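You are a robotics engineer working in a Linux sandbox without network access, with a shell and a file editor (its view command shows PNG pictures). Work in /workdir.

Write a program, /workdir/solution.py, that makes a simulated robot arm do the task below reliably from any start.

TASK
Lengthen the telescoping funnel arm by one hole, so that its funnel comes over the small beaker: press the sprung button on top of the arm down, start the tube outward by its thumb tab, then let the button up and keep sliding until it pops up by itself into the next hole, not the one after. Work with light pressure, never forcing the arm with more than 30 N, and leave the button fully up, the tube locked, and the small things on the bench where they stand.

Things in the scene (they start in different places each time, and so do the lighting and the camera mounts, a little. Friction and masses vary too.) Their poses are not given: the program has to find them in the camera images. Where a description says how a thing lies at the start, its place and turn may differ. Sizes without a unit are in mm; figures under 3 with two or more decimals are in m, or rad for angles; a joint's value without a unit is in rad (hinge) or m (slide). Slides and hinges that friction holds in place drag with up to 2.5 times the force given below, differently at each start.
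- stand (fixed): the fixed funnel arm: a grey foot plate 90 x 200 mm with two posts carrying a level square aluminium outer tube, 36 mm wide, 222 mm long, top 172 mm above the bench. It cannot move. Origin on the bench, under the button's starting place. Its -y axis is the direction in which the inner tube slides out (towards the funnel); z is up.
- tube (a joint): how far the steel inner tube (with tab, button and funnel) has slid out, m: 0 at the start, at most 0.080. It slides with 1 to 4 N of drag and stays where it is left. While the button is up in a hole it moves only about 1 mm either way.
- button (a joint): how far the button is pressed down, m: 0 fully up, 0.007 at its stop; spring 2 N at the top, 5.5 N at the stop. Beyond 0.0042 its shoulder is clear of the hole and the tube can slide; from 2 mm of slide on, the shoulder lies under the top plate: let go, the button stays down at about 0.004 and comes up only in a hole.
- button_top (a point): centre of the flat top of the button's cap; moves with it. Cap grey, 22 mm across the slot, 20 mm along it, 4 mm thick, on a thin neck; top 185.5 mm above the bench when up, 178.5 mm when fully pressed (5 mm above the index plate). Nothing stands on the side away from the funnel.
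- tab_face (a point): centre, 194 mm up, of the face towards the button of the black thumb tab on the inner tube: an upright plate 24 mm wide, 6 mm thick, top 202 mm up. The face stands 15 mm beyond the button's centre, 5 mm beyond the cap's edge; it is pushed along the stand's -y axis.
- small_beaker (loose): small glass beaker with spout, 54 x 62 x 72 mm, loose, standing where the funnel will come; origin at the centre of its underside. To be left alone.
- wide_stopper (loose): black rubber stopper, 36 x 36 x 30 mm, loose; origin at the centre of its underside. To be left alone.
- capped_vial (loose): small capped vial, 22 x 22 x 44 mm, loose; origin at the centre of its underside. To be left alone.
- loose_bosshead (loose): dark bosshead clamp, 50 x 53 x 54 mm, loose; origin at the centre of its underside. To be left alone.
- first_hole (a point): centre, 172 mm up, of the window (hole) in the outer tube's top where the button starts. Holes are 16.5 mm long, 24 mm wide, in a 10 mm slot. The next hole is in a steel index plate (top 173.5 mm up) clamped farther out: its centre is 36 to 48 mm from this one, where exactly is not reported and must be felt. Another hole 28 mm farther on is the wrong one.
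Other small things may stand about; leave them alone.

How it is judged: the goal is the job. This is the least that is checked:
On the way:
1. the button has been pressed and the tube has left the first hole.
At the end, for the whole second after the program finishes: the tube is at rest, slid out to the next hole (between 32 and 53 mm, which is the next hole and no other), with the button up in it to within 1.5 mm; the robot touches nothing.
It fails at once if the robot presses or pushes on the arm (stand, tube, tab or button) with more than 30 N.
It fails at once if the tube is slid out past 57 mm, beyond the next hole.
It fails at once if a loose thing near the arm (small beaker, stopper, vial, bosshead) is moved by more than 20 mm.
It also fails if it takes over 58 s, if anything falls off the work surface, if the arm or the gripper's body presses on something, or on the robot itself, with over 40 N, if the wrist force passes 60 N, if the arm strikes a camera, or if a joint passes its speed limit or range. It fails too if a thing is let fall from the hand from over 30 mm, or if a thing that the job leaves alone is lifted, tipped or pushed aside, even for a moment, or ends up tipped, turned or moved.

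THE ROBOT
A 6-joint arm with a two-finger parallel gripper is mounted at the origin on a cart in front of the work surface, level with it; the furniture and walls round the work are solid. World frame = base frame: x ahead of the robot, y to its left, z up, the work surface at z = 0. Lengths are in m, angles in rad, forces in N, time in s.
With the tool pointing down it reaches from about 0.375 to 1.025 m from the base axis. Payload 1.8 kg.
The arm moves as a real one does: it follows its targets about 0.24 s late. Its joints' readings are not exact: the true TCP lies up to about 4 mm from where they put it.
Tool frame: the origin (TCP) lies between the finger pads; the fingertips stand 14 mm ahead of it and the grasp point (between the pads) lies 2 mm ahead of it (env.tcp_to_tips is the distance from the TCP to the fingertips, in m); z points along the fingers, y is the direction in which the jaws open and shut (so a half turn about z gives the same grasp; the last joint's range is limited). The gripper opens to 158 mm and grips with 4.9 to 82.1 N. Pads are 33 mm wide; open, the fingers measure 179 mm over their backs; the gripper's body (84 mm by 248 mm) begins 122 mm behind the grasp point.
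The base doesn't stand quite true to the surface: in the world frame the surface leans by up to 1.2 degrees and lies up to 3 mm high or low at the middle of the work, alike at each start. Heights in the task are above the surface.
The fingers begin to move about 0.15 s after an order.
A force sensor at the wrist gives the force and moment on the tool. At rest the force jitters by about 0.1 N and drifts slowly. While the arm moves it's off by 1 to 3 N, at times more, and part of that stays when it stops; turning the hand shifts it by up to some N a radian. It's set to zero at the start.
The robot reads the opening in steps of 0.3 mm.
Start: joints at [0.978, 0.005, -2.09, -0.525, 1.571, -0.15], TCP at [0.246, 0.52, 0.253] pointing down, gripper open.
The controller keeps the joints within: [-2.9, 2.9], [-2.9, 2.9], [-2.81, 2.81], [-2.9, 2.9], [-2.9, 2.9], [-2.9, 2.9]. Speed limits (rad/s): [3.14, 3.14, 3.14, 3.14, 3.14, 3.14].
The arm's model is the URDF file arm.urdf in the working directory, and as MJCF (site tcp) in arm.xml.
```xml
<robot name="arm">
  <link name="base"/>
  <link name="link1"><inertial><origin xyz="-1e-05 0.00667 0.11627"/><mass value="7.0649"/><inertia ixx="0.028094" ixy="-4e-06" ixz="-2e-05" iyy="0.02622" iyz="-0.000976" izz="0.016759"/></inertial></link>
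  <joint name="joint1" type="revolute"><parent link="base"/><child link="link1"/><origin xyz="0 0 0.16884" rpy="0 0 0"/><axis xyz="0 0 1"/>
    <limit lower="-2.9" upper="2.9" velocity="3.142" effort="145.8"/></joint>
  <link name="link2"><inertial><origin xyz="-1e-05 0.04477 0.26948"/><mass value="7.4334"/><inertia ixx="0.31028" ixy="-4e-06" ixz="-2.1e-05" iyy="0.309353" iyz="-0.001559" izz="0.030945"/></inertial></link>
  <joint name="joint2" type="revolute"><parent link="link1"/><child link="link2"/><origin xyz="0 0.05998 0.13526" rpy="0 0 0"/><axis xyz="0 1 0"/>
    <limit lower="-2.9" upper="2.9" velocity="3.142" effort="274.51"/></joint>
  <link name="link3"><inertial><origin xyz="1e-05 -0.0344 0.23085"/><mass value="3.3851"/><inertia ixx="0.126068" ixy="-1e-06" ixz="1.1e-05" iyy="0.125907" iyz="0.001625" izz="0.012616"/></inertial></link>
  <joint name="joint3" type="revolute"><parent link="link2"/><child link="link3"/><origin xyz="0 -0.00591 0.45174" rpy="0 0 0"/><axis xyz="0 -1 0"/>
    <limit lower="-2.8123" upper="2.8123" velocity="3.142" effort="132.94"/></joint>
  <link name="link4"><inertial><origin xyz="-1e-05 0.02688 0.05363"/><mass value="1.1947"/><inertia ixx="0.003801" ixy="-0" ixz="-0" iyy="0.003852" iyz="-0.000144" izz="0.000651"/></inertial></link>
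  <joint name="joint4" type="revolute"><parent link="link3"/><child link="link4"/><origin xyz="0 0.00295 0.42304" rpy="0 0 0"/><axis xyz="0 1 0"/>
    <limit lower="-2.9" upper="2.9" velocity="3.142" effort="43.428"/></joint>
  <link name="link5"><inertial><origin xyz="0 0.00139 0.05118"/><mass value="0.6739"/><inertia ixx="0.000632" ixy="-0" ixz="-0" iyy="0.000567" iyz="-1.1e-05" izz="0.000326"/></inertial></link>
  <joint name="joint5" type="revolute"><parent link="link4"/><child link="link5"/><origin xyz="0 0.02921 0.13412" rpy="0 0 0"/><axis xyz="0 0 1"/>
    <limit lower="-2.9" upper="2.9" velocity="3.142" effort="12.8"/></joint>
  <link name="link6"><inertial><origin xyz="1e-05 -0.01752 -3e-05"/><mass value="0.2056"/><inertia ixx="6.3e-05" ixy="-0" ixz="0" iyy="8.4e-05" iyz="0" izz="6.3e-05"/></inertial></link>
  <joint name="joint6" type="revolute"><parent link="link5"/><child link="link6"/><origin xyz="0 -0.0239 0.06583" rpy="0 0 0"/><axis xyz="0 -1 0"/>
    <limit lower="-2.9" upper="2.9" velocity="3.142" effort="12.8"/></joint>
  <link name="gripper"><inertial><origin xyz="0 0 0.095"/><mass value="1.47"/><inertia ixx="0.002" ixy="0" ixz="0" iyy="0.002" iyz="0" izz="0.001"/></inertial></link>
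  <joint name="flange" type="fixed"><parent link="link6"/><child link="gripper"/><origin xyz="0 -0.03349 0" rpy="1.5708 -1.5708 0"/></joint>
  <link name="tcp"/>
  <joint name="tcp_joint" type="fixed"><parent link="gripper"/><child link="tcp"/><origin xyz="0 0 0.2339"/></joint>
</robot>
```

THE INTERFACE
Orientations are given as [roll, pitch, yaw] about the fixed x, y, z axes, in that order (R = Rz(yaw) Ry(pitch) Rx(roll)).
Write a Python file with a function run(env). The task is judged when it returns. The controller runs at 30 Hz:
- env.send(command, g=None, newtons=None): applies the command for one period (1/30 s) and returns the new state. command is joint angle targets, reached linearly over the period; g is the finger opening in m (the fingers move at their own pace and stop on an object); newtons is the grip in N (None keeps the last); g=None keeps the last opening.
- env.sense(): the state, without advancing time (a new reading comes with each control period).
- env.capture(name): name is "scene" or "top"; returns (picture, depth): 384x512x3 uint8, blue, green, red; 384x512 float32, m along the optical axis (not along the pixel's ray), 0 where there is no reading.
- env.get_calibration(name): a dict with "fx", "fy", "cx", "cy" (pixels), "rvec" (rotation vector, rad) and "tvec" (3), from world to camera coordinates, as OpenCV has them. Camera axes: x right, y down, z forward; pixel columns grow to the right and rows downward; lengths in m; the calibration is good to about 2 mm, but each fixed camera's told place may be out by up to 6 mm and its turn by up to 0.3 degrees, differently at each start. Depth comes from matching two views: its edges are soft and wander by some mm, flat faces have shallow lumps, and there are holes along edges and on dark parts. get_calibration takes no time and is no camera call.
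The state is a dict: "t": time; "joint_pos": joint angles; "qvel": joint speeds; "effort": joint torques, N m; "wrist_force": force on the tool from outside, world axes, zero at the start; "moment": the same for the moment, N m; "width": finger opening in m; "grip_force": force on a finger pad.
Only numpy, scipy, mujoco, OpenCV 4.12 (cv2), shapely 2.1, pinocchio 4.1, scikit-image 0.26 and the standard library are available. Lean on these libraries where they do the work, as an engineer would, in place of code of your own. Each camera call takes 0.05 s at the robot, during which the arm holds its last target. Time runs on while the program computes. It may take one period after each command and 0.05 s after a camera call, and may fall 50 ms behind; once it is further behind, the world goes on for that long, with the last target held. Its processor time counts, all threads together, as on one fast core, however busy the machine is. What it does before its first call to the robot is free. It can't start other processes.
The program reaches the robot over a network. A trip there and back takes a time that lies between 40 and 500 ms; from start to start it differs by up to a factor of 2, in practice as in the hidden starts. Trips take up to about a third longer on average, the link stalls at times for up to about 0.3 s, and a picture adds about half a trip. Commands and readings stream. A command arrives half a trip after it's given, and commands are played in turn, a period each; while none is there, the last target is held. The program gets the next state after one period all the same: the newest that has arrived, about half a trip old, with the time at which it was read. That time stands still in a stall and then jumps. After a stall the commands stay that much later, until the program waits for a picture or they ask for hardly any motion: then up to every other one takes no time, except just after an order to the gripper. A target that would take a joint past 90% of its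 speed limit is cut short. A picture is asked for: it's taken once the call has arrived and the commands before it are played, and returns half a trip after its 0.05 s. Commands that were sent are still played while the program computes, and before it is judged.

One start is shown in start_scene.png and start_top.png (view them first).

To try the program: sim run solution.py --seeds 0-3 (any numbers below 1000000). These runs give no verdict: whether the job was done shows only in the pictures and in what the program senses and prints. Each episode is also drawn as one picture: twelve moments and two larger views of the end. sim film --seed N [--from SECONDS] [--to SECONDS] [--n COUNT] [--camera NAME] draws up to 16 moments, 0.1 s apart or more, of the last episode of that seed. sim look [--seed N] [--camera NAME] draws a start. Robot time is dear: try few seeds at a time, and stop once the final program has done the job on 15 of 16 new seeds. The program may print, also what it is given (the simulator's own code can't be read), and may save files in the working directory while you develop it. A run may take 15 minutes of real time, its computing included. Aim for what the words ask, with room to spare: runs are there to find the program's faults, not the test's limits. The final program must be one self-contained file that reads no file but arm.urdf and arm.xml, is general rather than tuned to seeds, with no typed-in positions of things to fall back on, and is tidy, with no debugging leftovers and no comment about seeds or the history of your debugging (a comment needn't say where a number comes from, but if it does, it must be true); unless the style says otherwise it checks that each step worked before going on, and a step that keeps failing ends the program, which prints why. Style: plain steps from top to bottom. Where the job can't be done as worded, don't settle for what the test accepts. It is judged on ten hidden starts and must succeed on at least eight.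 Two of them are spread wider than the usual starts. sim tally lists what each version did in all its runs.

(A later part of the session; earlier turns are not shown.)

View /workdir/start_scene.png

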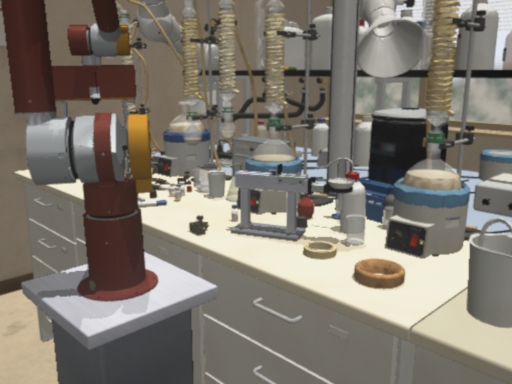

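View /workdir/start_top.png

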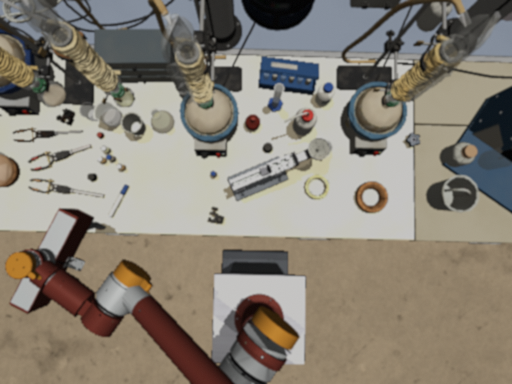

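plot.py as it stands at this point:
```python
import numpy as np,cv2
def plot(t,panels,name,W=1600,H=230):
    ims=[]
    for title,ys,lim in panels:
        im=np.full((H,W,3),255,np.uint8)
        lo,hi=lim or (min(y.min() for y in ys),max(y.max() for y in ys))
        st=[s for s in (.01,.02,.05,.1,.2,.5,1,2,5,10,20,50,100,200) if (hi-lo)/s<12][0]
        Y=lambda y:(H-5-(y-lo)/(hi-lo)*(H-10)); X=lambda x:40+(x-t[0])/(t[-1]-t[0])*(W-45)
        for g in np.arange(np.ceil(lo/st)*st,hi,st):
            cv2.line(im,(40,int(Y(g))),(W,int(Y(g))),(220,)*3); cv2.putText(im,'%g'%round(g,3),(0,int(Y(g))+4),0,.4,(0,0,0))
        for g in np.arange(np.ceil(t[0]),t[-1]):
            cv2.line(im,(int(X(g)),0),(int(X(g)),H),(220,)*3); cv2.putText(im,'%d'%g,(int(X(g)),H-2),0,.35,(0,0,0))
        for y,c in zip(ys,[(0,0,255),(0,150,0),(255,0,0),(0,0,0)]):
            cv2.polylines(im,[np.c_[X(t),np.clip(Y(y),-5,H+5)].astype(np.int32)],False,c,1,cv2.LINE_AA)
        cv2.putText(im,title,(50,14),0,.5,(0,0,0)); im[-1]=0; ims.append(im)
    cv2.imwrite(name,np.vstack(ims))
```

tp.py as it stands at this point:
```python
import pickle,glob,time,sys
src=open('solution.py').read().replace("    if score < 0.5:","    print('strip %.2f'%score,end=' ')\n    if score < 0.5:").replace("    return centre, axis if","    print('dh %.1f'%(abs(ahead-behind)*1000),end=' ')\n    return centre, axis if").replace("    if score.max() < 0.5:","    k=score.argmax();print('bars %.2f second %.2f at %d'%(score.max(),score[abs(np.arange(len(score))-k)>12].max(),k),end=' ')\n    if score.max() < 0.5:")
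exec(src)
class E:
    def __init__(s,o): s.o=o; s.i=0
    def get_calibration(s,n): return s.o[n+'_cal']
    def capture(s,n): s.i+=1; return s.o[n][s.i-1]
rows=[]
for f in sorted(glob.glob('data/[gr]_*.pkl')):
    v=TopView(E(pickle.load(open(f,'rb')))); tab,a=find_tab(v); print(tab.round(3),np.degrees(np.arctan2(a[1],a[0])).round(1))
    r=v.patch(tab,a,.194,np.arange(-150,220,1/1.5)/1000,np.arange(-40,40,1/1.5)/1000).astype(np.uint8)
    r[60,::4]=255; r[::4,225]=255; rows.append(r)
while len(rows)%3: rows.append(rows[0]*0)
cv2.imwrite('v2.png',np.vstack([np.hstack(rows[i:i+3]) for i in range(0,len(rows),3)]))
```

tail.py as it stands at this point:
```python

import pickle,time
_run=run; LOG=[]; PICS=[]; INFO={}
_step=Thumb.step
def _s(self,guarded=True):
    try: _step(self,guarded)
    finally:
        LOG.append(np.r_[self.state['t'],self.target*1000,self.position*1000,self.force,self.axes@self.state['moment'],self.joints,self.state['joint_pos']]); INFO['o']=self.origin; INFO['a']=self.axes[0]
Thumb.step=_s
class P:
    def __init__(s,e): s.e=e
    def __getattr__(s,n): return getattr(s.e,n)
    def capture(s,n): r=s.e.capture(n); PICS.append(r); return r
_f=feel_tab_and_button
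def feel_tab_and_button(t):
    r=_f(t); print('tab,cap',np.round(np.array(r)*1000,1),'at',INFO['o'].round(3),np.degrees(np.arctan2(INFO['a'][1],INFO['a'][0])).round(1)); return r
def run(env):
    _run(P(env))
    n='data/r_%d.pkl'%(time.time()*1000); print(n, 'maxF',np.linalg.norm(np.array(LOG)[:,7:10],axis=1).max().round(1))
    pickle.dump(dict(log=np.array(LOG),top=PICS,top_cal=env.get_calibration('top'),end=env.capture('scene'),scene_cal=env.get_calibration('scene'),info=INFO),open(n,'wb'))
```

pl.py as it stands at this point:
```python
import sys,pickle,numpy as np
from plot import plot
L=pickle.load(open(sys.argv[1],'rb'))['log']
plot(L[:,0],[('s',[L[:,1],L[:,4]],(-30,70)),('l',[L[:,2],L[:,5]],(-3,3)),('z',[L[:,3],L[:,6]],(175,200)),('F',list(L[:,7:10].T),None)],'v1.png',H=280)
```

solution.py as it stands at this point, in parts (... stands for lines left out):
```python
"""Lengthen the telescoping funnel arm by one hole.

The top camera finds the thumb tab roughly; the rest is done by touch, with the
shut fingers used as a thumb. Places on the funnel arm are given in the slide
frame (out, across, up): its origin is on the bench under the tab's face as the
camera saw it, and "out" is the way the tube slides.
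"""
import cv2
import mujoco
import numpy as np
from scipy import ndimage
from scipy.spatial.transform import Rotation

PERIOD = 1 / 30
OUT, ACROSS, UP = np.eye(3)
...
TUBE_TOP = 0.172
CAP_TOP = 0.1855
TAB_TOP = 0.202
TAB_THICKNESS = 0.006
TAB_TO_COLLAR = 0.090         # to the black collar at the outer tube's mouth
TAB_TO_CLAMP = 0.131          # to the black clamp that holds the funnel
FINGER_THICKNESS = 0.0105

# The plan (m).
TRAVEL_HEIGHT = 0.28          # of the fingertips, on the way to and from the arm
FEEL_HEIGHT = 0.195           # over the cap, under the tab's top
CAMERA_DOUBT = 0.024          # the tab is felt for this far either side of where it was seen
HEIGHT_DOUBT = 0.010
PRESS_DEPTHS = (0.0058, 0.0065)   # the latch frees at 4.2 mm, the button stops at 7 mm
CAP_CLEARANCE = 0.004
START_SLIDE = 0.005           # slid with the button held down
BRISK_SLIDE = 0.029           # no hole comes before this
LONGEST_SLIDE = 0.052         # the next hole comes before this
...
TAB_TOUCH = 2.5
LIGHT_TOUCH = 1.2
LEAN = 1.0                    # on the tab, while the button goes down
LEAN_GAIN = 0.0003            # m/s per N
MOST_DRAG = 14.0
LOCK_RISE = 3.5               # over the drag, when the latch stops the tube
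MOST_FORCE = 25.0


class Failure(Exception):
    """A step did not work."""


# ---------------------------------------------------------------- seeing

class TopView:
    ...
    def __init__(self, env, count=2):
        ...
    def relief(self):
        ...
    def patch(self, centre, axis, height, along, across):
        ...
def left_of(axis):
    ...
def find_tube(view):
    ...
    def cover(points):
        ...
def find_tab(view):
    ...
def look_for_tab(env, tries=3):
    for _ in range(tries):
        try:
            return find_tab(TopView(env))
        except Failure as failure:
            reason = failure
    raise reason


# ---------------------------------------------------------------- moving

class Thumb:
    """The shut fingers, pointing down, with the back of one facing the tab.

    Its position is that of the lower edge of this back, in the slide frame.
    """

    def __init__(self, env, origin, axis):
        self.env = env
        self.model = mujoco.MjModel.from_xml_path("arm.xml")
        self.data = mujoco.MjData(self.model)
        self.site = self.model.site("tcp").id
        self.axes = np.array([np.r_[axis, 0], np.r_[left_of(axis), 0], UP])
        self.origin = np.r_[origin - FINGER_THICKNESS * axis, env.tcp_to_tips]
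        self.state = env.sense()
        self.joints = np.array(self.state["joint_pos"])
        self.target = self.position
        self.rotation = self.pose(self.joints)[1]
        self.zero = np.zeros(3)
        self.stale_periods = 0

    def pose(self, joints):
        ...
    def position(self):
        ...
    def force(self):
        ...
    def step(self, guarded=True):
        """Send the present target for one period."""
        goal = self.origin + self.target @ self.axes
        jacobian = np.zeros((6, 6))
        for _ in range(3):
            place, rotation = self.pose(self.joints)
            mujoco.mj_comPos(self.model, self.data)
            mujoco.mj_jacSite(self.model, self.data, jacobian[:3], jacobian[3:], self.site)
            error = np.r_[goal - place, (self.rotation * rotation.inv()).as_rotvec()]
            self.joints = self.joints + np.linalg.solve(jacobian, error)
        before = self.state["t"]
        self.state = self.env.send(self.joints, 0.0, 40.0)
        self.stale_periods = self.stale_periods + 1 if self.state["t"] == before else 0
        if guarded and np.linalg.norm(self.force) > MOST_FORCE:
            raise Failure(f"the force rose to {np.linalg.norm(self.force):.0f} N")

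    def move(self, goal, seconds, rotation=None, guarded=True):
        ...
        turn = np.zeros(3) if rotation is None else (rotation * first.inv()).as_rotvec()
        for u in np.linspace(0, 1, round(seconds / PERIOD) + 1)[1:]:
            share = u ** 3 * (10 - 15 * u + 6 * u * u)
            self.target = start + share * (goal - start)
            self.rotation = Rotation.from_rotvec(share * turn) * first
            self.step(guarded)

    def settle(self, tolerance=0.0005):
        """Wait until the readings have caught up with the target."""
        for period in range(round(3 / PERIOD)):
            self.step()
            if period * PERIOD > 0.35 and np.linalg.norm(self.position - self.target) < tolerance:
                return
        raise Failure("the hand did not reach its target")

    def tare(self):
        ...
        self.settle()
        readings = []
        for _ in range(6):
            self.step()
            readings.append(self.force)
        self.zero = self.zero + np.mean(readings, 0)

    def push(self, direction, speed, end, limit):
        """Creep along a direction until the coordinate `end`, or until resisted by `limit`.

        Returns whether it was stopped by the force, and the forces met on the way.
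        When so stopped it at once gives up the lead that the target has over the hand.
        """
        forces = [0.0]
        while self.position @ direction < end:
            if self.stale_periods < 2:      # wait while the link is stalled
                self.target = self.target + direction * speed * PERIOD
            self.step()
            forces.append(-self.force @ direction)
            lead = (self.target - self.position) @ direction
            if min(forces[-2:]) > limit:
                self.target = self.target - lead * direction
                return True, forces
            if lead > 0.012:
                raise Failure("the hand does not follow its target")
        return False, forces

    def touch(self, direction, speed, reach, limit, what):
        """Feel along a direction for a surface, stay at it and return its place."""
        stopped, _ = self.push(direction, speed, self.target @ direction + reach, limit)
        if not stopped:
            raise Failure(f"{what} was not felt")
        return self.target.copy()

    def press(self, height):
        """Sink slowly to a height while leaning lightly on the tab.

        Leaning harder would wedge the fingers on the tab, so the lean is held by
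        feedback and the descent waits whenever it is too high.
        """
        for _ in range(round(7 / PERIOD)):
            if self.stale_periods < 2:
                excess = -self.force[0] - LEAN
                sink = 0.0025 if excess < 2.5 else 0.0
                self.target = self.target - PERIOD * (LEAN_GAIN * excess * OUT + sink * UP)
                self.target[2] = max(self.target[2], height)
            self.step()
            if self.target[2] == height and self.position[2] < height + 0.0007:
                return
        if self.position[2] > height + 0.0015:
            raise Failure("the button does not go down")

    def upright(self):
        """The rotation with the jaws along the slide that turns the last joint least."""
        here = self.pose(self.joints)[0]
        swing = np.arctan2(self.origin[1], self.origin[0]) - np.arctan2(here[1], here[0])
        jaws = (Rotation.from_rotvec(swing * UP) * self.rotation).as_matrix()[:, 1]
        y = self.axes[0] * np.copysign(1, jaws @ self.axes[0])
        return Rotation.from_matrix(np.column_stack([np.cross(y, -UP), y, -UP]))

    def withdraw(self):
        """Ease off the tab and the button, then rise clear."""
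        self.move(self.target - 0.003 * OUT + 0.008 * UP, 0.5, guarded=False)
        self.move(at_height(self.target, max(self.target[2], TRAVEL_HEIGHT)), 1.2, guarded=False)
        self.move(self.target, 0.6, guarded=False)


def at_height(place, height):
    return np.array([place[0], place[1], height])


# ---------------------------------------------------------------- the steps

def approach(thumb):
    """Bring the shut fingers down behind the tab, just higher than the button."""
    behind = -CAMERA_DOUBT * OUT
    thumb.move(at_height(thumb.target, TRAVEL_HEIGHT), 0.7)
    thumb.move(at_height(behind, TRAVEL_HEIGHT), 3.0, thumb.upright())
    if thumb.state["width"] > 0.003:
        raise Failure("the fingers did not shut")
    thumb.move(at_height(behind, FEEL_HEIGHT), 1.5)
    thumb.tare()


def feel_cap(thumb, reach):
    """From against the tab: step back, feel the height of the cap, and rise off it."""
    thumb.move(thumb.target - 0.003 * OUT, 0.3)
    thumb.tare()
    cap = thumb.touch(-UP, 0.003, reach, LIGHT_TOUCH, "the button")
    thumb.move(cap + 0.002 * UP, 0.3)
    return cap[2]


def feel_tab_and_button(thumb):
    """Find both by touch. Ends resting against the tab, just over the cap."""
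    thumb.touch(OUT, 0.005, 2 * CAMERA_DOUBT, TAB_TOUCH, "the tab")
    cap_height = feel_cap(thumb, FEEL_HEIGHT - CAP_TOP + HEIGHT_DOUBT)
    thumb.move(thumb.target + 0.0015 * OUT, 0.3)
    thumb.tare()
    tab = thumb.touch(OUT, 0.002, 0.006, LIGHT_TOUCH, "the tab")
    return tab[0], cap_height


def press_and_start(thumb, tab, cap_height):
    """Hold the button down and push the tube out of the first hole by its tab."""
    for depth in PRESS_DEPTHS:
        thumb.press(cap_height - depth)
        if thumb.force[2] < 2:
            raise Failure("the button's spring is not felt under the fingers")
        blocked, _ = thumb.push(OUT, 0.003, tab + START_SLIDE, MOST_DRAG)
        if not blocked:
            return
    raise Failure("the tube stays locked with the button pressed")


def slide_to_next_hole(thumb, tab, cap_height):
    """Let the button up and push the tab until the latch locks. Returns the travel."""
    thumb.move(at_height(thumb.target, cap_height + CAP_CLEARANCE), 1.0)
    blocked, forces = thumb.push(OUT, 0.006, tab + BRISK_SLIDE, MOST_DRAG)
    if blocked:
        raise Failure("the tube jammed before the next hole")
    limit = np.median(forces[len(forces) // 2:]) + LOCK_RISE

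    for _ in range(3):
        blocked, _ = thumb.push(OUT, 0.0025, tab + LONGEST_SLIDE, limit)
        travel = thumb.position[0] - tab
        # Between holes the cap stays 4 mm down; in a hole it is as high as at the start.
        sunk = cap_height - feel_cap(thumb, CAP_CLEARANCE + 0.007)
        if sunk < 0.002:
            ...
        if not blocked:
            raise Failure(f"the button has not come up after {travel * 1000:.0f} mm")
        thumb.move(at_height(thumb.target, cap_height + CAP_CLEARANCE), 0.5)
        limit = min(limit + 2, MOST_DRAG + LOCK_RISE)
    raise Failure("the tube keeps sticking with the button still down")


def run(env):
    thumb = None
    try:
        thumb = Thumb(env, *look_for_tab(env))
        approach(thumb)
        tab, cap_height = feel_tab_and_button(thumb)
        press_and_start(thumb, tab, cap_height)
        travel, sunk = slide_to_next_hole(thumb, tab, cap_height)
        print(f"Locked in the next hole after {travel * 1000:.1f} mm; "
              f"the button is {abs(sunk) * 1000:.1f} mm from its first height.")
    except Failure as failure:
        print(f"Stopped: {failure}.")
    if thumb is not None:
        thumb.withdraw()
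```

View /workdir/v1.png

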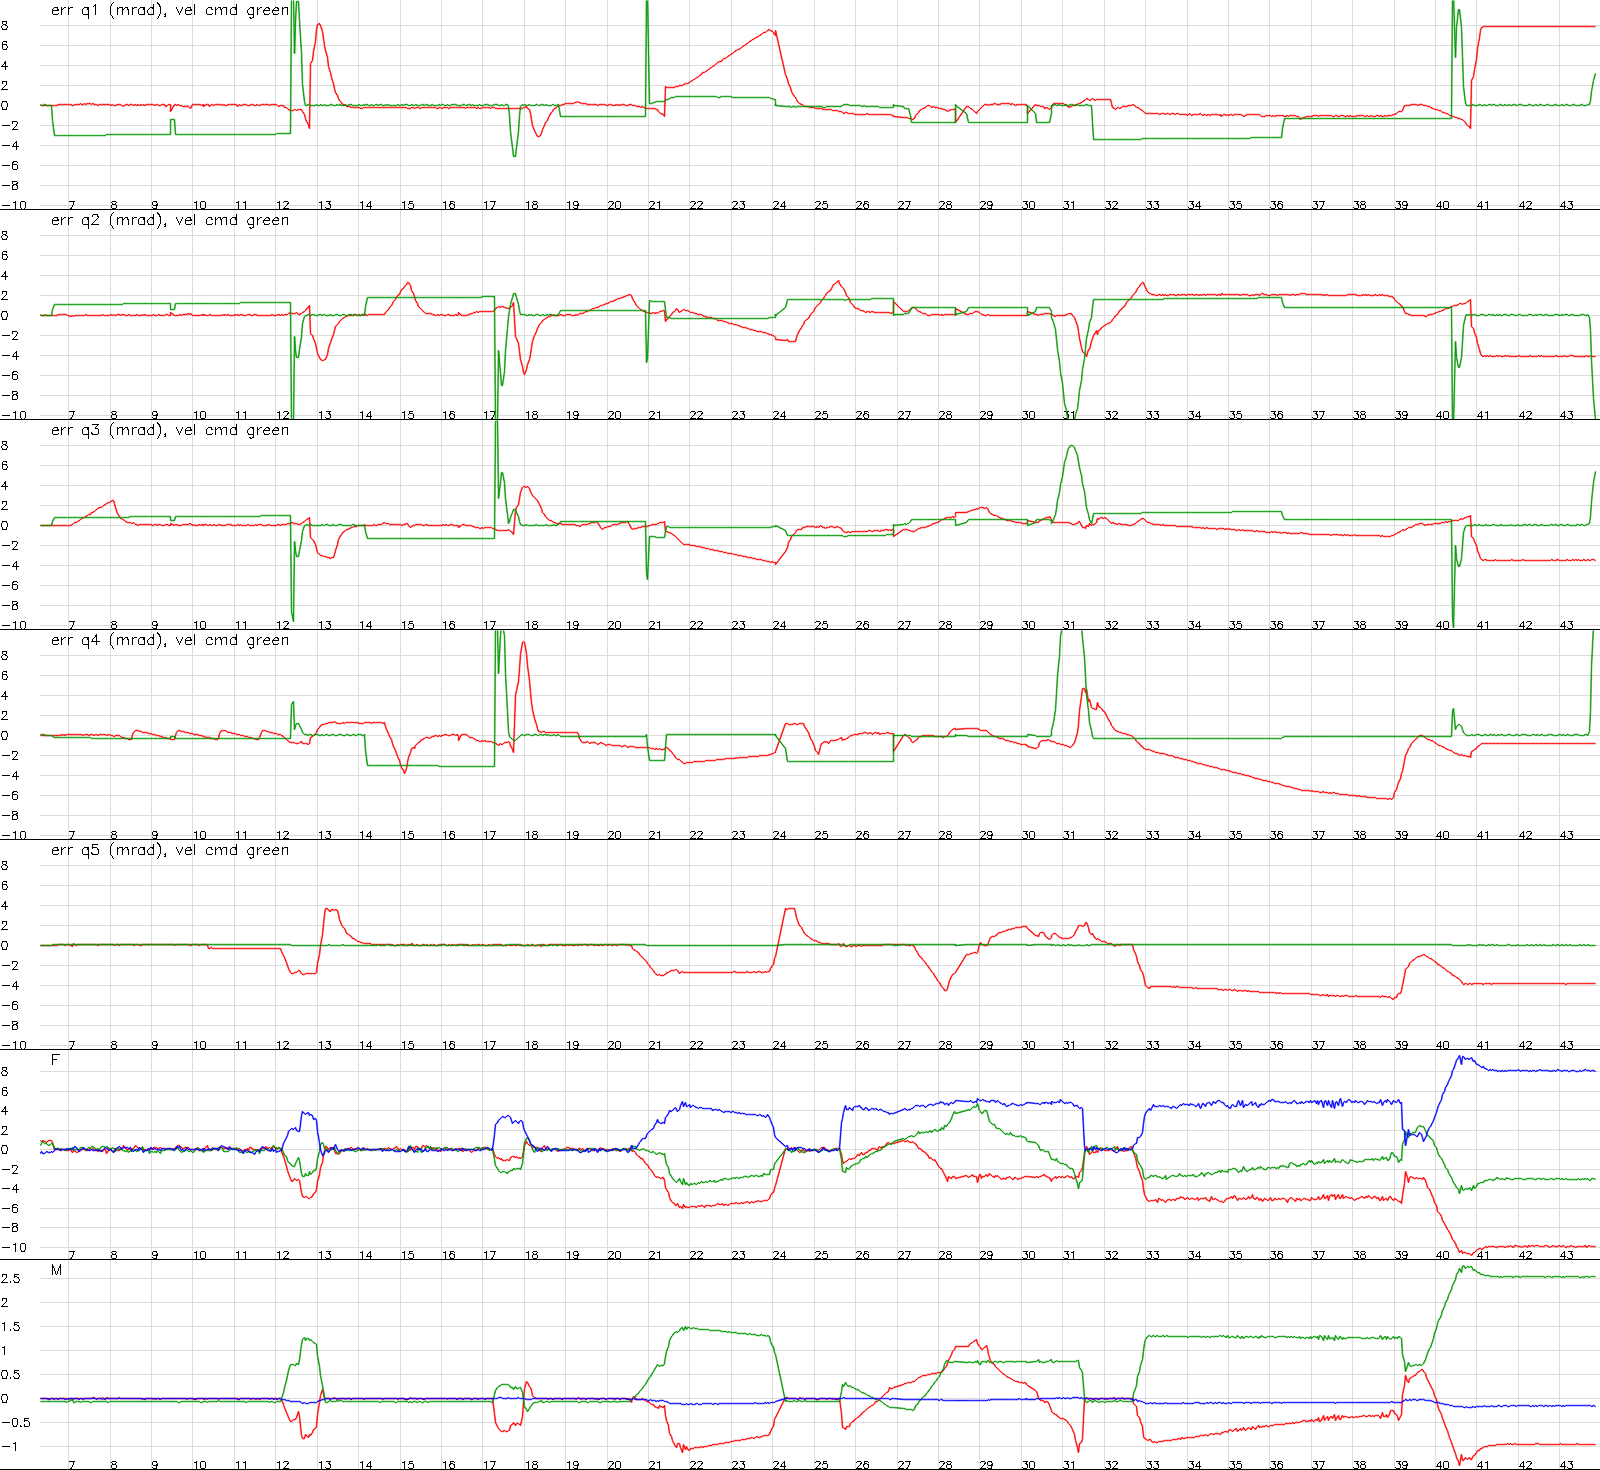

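```bash
cd /workdir; python - <<'E'
s=open('solution.py').read()
s=s.replace('''The top camera finds the thumb tab roughly; the rest is done by touch, with the
shut fingers used as a thumb. Places on the funnel arm are given in the slide
frame (out, across, up): its origin is on the bench under the tab's face as the
camera saw it, and "out" is the way the tube slides.
''','''The top camera finds the thumb tab roughly; the rest is done by touch. The hand
points down with its jaws along the tube: the rear finger presses the button and
the back of the front finger pushes the tab. Under load the arm's joints stick
on small reversals, so the tab is met and left by spreading and shutting the
fingers a little.

Places are given in the slide frame (out, across, up). Its origin is on the bench
under the tab's face as the camera saw it, and "out" is the way the tube slides.
''')
a=s.index('# The plan (m).'); b=s.index('class Failure')
s=s[:a]+'''# The plan (m, rad).
SPREAD = 0.007                # finger opening while the tab is pushed
TILT = np.radians(3)          # puts the rear fingertip lower than the front one
TRAVEL_HEIGHT = 0.28          # of the fingertips, on the way to and from the arm
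FEEL_HEIGHT = 0.195           # over the cap, under the tab's top
CAMERA_DOUBT = 0.024          # the tab is felt for this far either side of where it was seen
HEIGHT_DOUBT = 0.010
PRESS_DEPTHS = (0.0058, 0.0066)   # the latch frees at 4.2 mm, the button stops at 7 mm
CAP_CLEARANCE = 0.004
START_SLIDE = 0.005           # slid with the button held down
BRISK_SLIDE = 0.028           # no hole comes before this
LONGEST_SLIDE = 0.052         # the next hole comes before this

# Forces (N).
TAB_TOUCH = 2.5
CAP_TOUCH = 1.2
MOST_DRAG = 14.0
LOCK_RISE = 3.0               # over the drag, when the latch stops the tube
MOST_FORCE = 25.0
GRIP = 40.0


'''+s[b:]
s=s.replace('''    """The shut fingers, pointing down, with the back of one facing the tab.

    Its position is that of the lower edge of this back, in the slide frame.
    """''','''    """The hand, used as a thumb.

    Its position is that of the tip of the front finger's back when the fingers
    are spread, in the slide frame.
    """''')
s=s.replace("origin - FINGER_THICKNESS * axis","origin - (FINGER_THICKNESS + SPREAD / 2) * axis")
s=s.replace("        self.zero = np.zeros(3)\n","        self.order = None               # finger opening still to be sent\n        self.zero = np.zeros(3)\n")
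s=s.replace("        self.state = self.env.send(self.joints, 0.0, 40.0)\n","        self.state = self.env.send(self.joints, self.order, None if self.order is None else GRIP)\n        self.order = None\n")
a=s.index('    def settle'); b=s.index('    def push')
s=s[:a]+'''    def wait(self, done, complaint):
        """Hold the target until the readings show what is asked for."""
        for _ in range(round(3 / PERIOD)):
            self.step()
            if done():
                return
        raise Failure(complaint)

    def await_opening(self, opening):
        self.wait(lambda: abs(self.state["width"] - opening) < 0.0015,
                  f"the fingers did not reach an opening of {opening * 1000:.0f} mm")

    def shut(self):
        self.order = 0.0
        self.await_opening(0.0)

    def spread(self):
        for opening in np.linspace(0, SPREAD, 20):
            self.order = opening
            self.step()
        self.await_opening(SPREAD)

    def tare(self):
        """Come to rest, touching nothing, and take the force there as zero."""
        self.wait(lambda: np.linalg.norm(self.position - self.target) < 0.0006,
                  "the hand did not reach its target")
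        readings = []
        for _ in range(8):
            self.step()
            readings.append(self.force)
        self.zero = self.zero + np.median(readings, 0)

'''+s[b:]
a=s.index('    def push'); b=s.index('def run(env)')
s=s[:a]+'''    def push(self, direction, speed, end, limit):
        """Creep along a direction until the coordinate `end`, or until resisted by `limit`.

        Returns whether it was stopped by the force, and the forces met on the way.
        """
        forces = [0.0]
        while self.position @ direction < end:
            if self.stale_periods < 2:      # do not run ahead while the link is stalled
                self.target = self.target + direction * speed * PERIOD
            self.step()
            forces.append(-self.force @ direction)
            if min(forces[-2:]) > limit:
                return True, forces
            if (self.target - self.position) @ direction > 0.012:
                raise Failure("the hand does not follow its target")
        return False, forces

    def leave_tab(self):
        """Stop and shut the fingers, which frees the tab. Returns where it was met."""
        tab = self.position[0]
        self.target = np.array([tab, 0, self.target[2]])
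        self.shut()
        return tab

    def working_rotation(self):
        """Jaws along the slide, the way round that turns the last joint least."""
        here = self.pose(self.joints)[0]
        swing = np.arctan2(self.origin[1], self.origin[0]) - np.arctan2(here[1], here[0])
        jaws = (Rotation.from_rotvec(swing * UP) * self.rotation).as_matrix()[:, 1]
        y = self.axes[0] * np.copysign(1, jaws @ self.axes[0])
        upright = Rotation.from_matrix(np.column_stack([np.cross(y, -UP), y, -UP]))
        return Rotation.from_rotvec(-TILT * self.axes[1]) * upright

    def withdraw(self):
        """Ease off the tab and the button, then rise clear."""
        self.order = 0.0
        self.move(self.target - 0.004 * OUT + 0.010 * UP, 0.5, guarded=False)
        self.move(at_height(self.target, max(self.target[2], TRAVEL_HEIGHT)), 1.2, guarded=False)
        self.move(self.target, 0.6, guarded=False)


def at_height(place, height):
    return np.array([place[0], place[1], height])


# ---------------------------------------------------------------- the steps

def approach(thumb):
    """Bring the fingers down behind the tab, just higher than the button."""
    behind = -CAMERA_DOUBT * OUT
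    thumb.order = SPREAD
    thumb.move(at_height(thumb.target, TRAVEL_HEIGHT), 0.7)
    thumb.move(at_height(behind, TRAVEL_HEIGHT), 3.0, thumb.working_rotation())
    thumb.await_opening(SPREAD)
    thumb.move(at_height(behind, FEEL_HEIGHT), 1.5)


def feel_tab(thumb):
    """Find the tab's face while the latch still holds the tube."""
    thumb.tare()
    felt, _ = thumb.push(OUT, 0.005, CAMERA_DOUBT, TAB_TOUCH)
    if not felt:
        raise Failure("the tab was not felt")
    return thumb.leave_tab()


def feel_cap(thumb, lowest):
    """Sink until the button's spring is felt, and return the height of its cap."""
    thumb.tare()
    felt, _ = thumb.push(-UP, 0.003, -lowest, CAP_TOUCH)
    if not felt:
        raise Failure("the button was not felt")
    return thumb.position[2]


def press_and_start(thumb, tab):
    """Press the button and push the tube out of the first hole. Returns the cap's height when up."""
    # Stand near enough to the tab for the front finger to reach it on spreading.
    thumb.move(thumb.target + 0.0015 * OUT, 0.3)
    cap_height = feel_cap(thumb, CAP_TOP - HEIGHT_DOUBT)
    for depth in PRESS_DEPTHS:
        thumb.move(at_height(thumb.target, cap_height - depth), 1.3)
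        thumb.wait(lambda: thumb.position[2] < cap_height - depth + 0.0012, "the button does not go down")
        if thumb.force[2] < 2:
            raise Failure("the fingers slipped off the button")
        thumb.spread()
        blocked, _ = thumb.push(OUT, 0.003, tab + START_SLIDE, MOST_DRAG)
        if not blocked:
            return cap_height
        thumb.leave_tab()
    raise Failure("the tube stays locked with the button pressed")


def slide_to_next_hole(thumb, tab, cap_height):
    """Let the button up and push the tab until the latch locks. Returns the travel."""
    thumb.move(at_height(thumb.target, cap_height + CAP_CLEARANCE), 1.0)
    blocked, forces = thumb.push(OUT, 0.006, tab + BRISK_SLIDE, MOST_DRAG)
    if blocked:
        raise Failure("the tube jammed before the next hole")
    limit = np.median(forces[len(forces) // 2:]) + LOCK_RISE

    for _ in range(3):
        blocked, _ = thumb.push(OUT, 0.0025, tab + LONGEST_SLIDE, limit)
        travel = thumb.leave_tab() - tab
        # Between holes the cap stays 4 mm down; in a hole it is as high as at the start.
        sunk = cap_height - feel_cap(thumb, cap_height - 0.006)
        if sunk < 0.002:
            return travel, sunk
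        if not blocked:
            raise Failure(f"the button has not come up after {travel * 1000:.0f} mm")
        thumb.move(at_height(thumb.target, cap_height + CAP_CLEARANCE), 0.6)
        thumb.spread()
        limit += 1.5
    raise Failure("the tube keeps sticking with the button still down")


'''+s[b:]
s=s.replace('''        tab, cap_height = feel_tab_and_button(thumb)
        press_and_start(thumb, tab, cap_height)
''','''        tab = feel_tab(thumb)
        cap_height = press_and_start(thumb, tab)
''')
open('solution.py','w').write(s)
t=open('tail.py').read().replace("self.state['joint_pos']]","self.state['joint_pos'],self.state['width']*1000,self.state['grip_force']]")
a=t.index('_f=feel'); b=t.index('def run')
t=t[:a]+'''_f=slide_to_next_hole
def slide_to_next_hole(t,*r):
    print('tab,cap',np.round(np.array(r)*1000,1),'at',INFO['o'].round(3),np.degrees(np.arctan2(INFO['a'][1],INFO['a'][0])).round(1)); return _f(t,*r)
'''+t[b:]
open('tail.py','w').write(t)
p=open('pl.py').read().replace("],'v1.png',H=280","""
,('width,grip',list(L[:,25:27].T),(-1,12))],'v1.png',H=260""").replace("[L[:,1],L[:,4]]","[L[:,1],L[:,4]]")
open('pl.py','w').write(p)
E
cat solution.py tail.py > dev.py && sim run dev.py --seeds 0 && python pl.py $(ls data/r_*|tail -1)
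```

View /workdir/v1.png

```text
seed 0: ran (40.55 s)
  peaks (forces smoothed over 0.04 s; joint_speed as a share of its limit): {'wrist_N': 12.93, 'joint_speed': 0.23}
  printed:
    tab,cap [  0.9 187.7] at [0.461 0.012 0.014] -71.4
    Locked in the next hole after 42.8 mm; the button is 0.4 mm from its first height.
    data/r_1799216177143.pkl maxF 13.7
seed 0 drawn, picture: /workdir/pics/film_8_0.png
1 run
```

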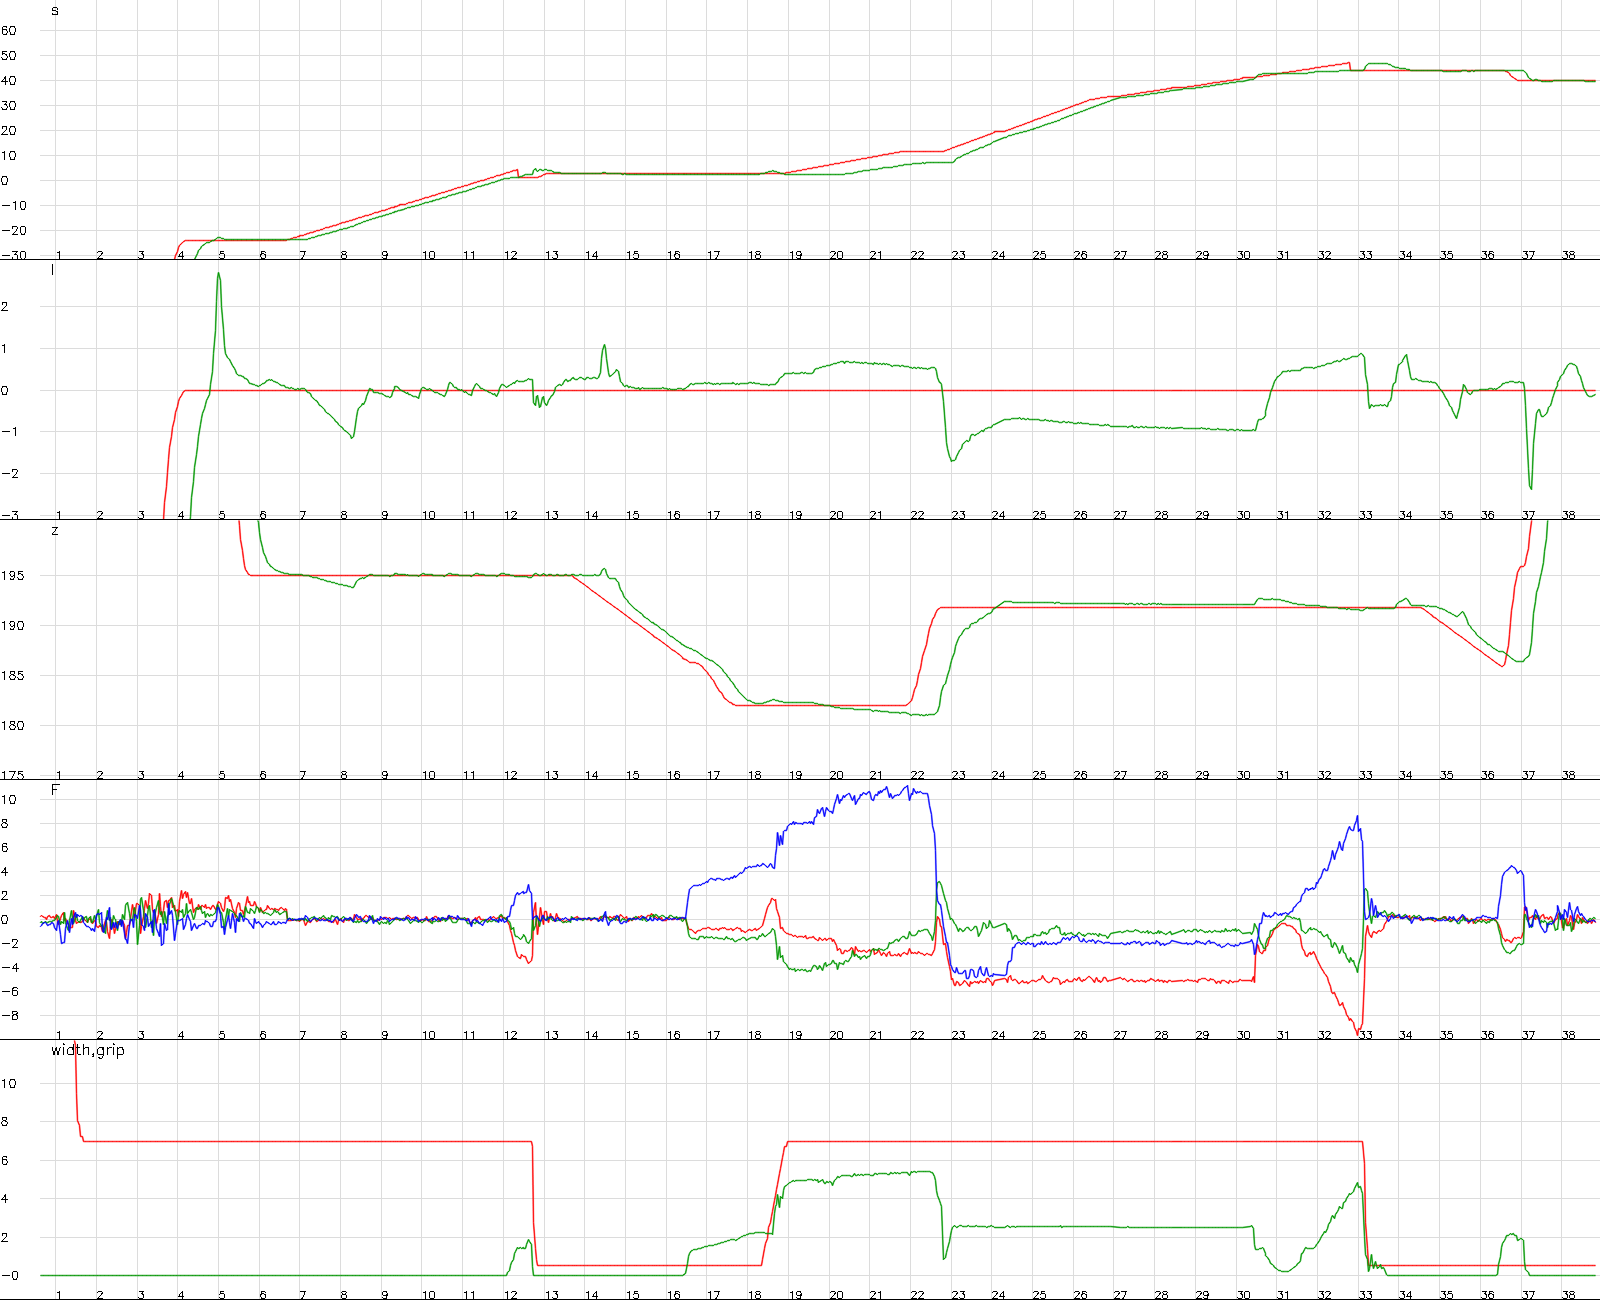

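```bash
cd /workdir; cat > multi.py <<'E'
import sys,pickle,numpy as np,cv2,glob
from plot import plot
ims=[];ends=[]
for f in sorted(glob.glob('data/r_*'))[-int(sys.argv[1]):]:
    o=pickle.load(open(f,'rb')); L=o['log']
    plot(L[:,0],[(f+' F, z-195 black',list(L[:,7:10].T)+[L[:,6]-195],(-18,16))],'t.png',H=250); ims.append(cv2.imread('t.png'))
    c=o['scene_cal']; p=o['info']['o']+o['info']['a']*.1+[0,0,.12]; p=cv2.Rodrigues(np.array(c['rvec']))[0]@p+c['tvec']
    u,v=int(p[0]/p[2]*c['fx']+c['cx']),int(p[1]/p[2]*c['fy']+c['cy'])
    ends.append(cv2.resize(o['end'][0][v-45:v+65,u-70:u+70],None,fx=3.5,fy=3.5,interpolation=2))
while len(ends)%3: ends.append(ends[0]*0)
cv2.imwrite('v1.png',np.vstack(ims)); cv2.imwrite('v3.png',np.vstack([np.hstack(ends[i:i+3]) for i in range(0,len(ends),3)]))
E
sim run dev.py --seeds 1-5; python multi.py 5; python tp.py
```

View /workdir/v1.png

View /workdir/v3.png

```text
seed 1: ran (41.73 s, 0.06 s of it while the program computed)
  peaks (forces smoothed over 0.04 s; joint_speed as a share of its limit): {'wrist_N': 13.15, 'joint_speed': 0.18}
  printed:
    tab,cap [ 11.5 188.4] at [0.419 0.09  0.014] -77.8
    Stopped: the hand did not reach its target.
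    data/r_1799216266800.pkl maxF 13.9
seed 2: ran (39.84 s)
  peaks (forces smoothed over 0.04 s; joint_speed as a share of its limit): {'wrist_N': 11.99, 'joint_speed': 0.17}
  printed:
    tab,cap [  2.5 188.8] at [0.492 0.129 0.014] -91.7
    Locked in the next hole after 40.9 mm; the button is 0.4 mm from its first height.
    data/r_1799216265240.pkl maxF 12.8
seed 3: ran (40.4 s, 0.06 s of it while the program computed)
  peaks (forces smoothed over 0.04 s; joint_speed as a share of its limit): {'wrist_N': 12.14, 'joint_speed': 0.24}
  printed:
    tab,cap [ -0.3 187.5] at [ 0.482 -0.015  0.014] -81.5
    Locked in the next hole after 43.2 mm; the button is 0.4 mm from its first height.
    data/r_1799216266583.pkl maxF 12.9
seed 4: ran (40.64 s, 0.05 s of it while the program computed)
  peaks (forces smoothed over 0.04 s; joint_speed as a share of its limit): {'wrist_N': 15.97, 'joint_speed': 0.25}
  printed:
    tab,cap [  4.8 187.4] at [ 0.427 -0.022  0.014] -90.3
    Locked in the next hole after 41.4 mm; the button is 0.4 mm from its first height.
    data/r_1799216271152.pkl maxF 16.3
seed 5: ran (39.7 s, 0.06 s of it while the program computed)
  peaks (forces smoothed over 0.04 s; joint_speed as a share of its limit): {'wrist_N': 12.29, 'joint_speed': 0.13}
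  printed:
    tab,cap [  1.  189.5] at [0.447 0.2   0.014] -93.7
    Stopped: the hand did not reach its target.
    data/r_1799216338378.pkl maxF 12.4
seed 1 drawn, picture: /workdir/pics/film_13_1.png
seed 2 drawn, picture: /workdir/pics/film_13_2.png
seed 3 drawn, picture: /workdir/pics/film_13_3.png
seed 4 drawn, picture: /workdir/pics/film_13_4.png
seed 5 drawn, picture: /workdir/pics/film_13_5.png
5 run
strip 0.88 dh 10.7 bars 0.77 second 0.19 at 106 [0.491 0.115] -91.7
strip 0.92 dh 10.1 bars 0.95 second 0.18 at 106 [ 0.484 -0.029] -81.5
strip 0.88 dh 16.7 bars 1.17 second 0.23 at 88 [0.422 0.076] -77.8
strip 0.93 dh 7.9 bars 1.11 second 0.19 at 109 [ 0.465 -0.001] -71.4
strip 0.93 dh 7.9 bars 1.11 second 0.19 at 109 [ 0.465 -0.001] -71.4
strip 0.93 dh 7.9 bars 1.11 second 0.19 at 109 [ 0.465 -0.001] -71.4
strip 0.93 dh 7.9 bars 1.11 second 0.19 at 109 [ 0.465 -0.001] -71.4
strip 0.88 dh 10.7 bars 0.77 second 0.19 at 106 [0.491 0.115] -91.7
strip 0.92 dh 10.1 bars 0.95 second 0.18 at 106 [ 0.484 -0.029] -81.5
strip 0.88 dh 16.7 bars 1.17 second 0.23 at 88 [0.422 0.076] -77.8
strip 0.89 dh 11.7 bars 1.18 second 0.27 at 120 [ 0.427 -0.036] -90.3
strip 0.91 dh 15.1 bars 0.95 second 0.16 at 97 [0.446 0.186] -93.7
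```

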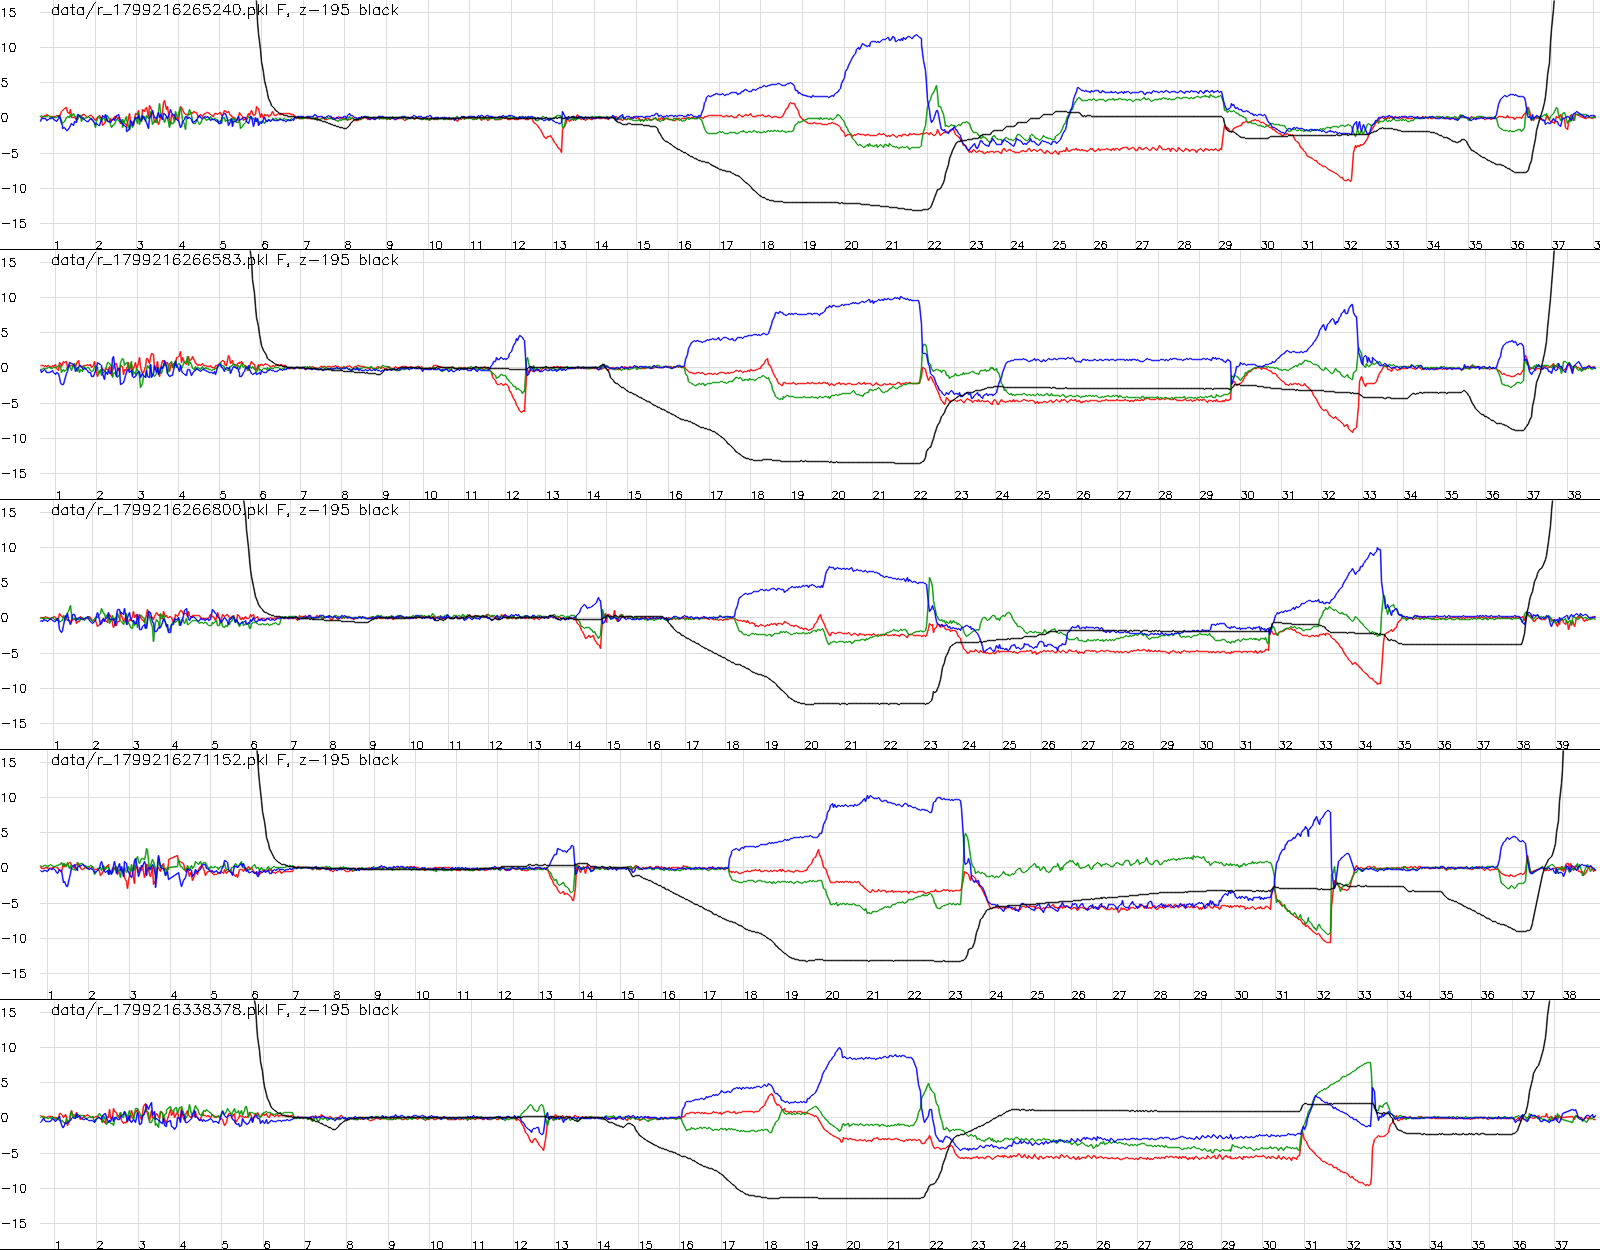

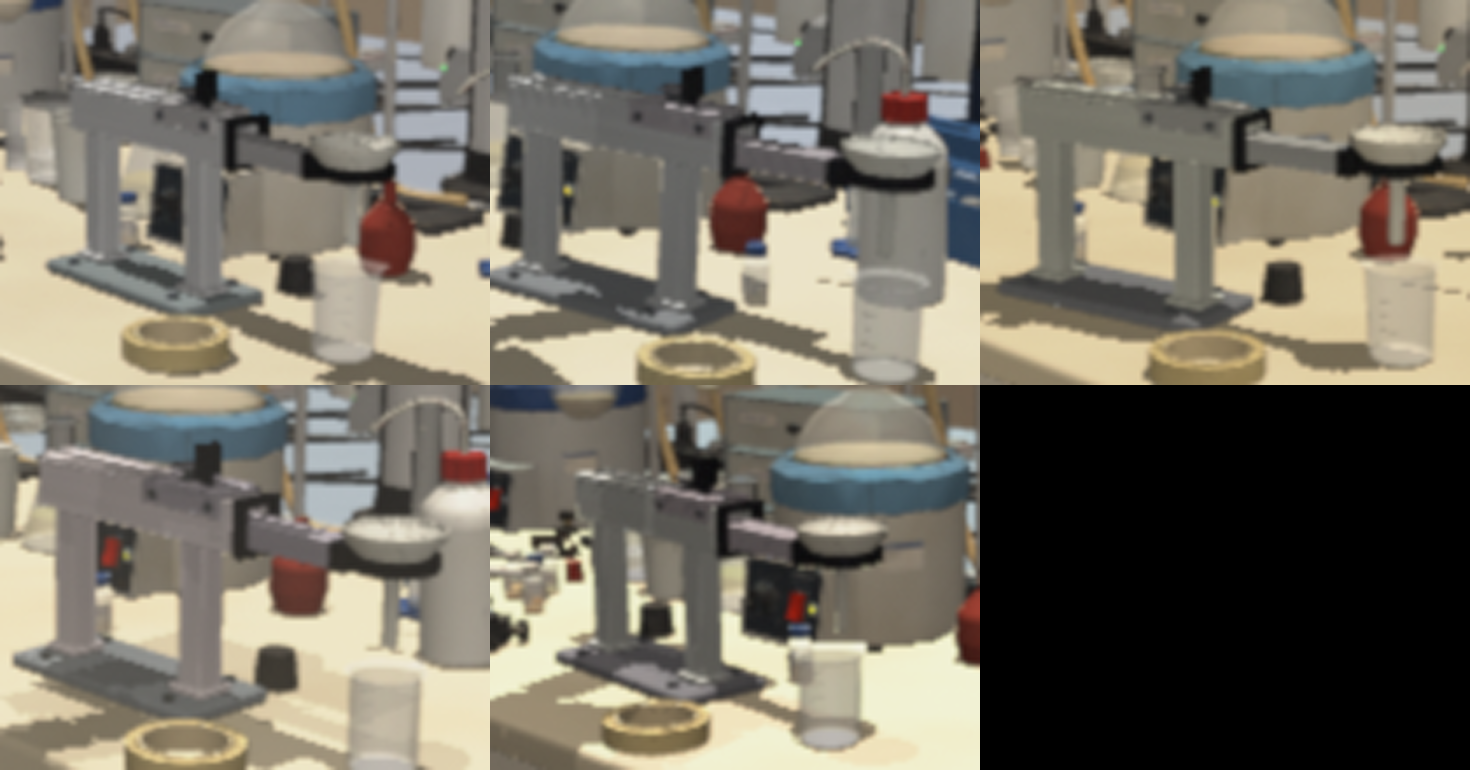

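```bash
cd /workdir; python - <<'E'
import pickle,numpy as np,glob
np.set_printoptions(precision=2,suppress=True,linewidth=200)
for f in ('data/r_1799216266800.pkl','data/r_1799216338378.pkl'):
    L=pickle.load(open(f,'rb'))['log'][-175:-65:10]; print(np.c_[L[:,0],L[:,4:7]-L[:,1:4],L[:,7:10]])
exec(open('solution.py').read())
class E:
    def __init__(s,o): s.o=o; s.i=0
    def get_calibration(s,n): return s.o[n+'_cal']
    def capture(s,n): s.i+=1; return s.o[n][s.i-1]
for f in sorted(glob.glob('data/r_*.pkl'))[2:]:
    view=TopView(E(pickle.load(open(f,'rb')))); centre,ax=find_tube(view); r=[]
    for axis in (ax,-ax):
        along, across = np.arange(-120, 181) / 1000, np.arange(-8, 9) / 1000
        profile = np.log(view.patch(centre, axis, TUBE_TOP, along, across).mean(0) + 5)
        bars = ndimage.grey_closing(profile, 31) - profile
        nearby = ndimage.maximum_filter1d(bars, 13)
        r.append(np.cbrt(bars[:-131] * nearby[90:-41] * nearby[131:]).max())
    print(np.array(r))
E
```

```text
[[34.19 -3.27  0.8   0.37 -7.89 -1.35  8.07]
 [34.52  0.11  0.81  0.3  -9.31 -2.47  9.67]
 [34.87  2.97 -0.78 -0.56 -1.91  1.72  0.99]
 [35.19  2.26 -1.59 -1.13  0.12 -0.09  0.02]
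 [35.53  0.03 -1.1  -1.2   0.2  -0.02  0.13]
 [35.87 -0.32 -0.99 -1.21 -0.09 -0.21  0.23]
 [36.19 -0.38 -0.98 -1.2  -0.04 -0.22  0.29]
 [36.52 -0.4  -0.97 -1.2  -0.01 -0.12  0.23]
 [36.87 -0.4  -0.96 -1.19  0.06 -0.05  0.23]
 [37.19 -0.4  -0.97 -1.21 -0.01 -0.13  0.25]
 [37.53 -0.4  -0.96 -1.2   0.04 -0.13  0.23]]
[[32.18 -3.23  3.15  3.54 -8.55  6.53 -0.19]
 [32.51  0.09  3.15  3.62 -9.39  7.82 -1.26]
 [32.84  3.02  2.13  2.19 -2.69  1.56  0.1 ]
 [33.18  2.65  0.34  0.38  0.01  0.26 -0.21]
 [33.51  0.58 -0.69 -0.68  0.06 -0.05  0.01]
 [33.84  0.18 -0.83 -0.76  0.13 -0.04 -0.01]
 [34.17  0.13 -0.85 -0.77 -0.01  0.05  0.04]
 [34.51  0.12 -0.85 -0.76 -0.1   0.07  0.06]
 [34.84  0.12 -0.85 -0.78 -0.03  0.12 -0.11]
 [35.17  0.11 -0.85 -0.78 -0.05  0.1   0.02]
 [35.52  0.11 -0.85 -0.78 -0.06  0.09 -0.03]]
[1.11 0.44]
[0.77 0.51]
[0.95 0.38]
[1.17 0.43]
[1.18 0.3 ]
[0.95 0.38]
```

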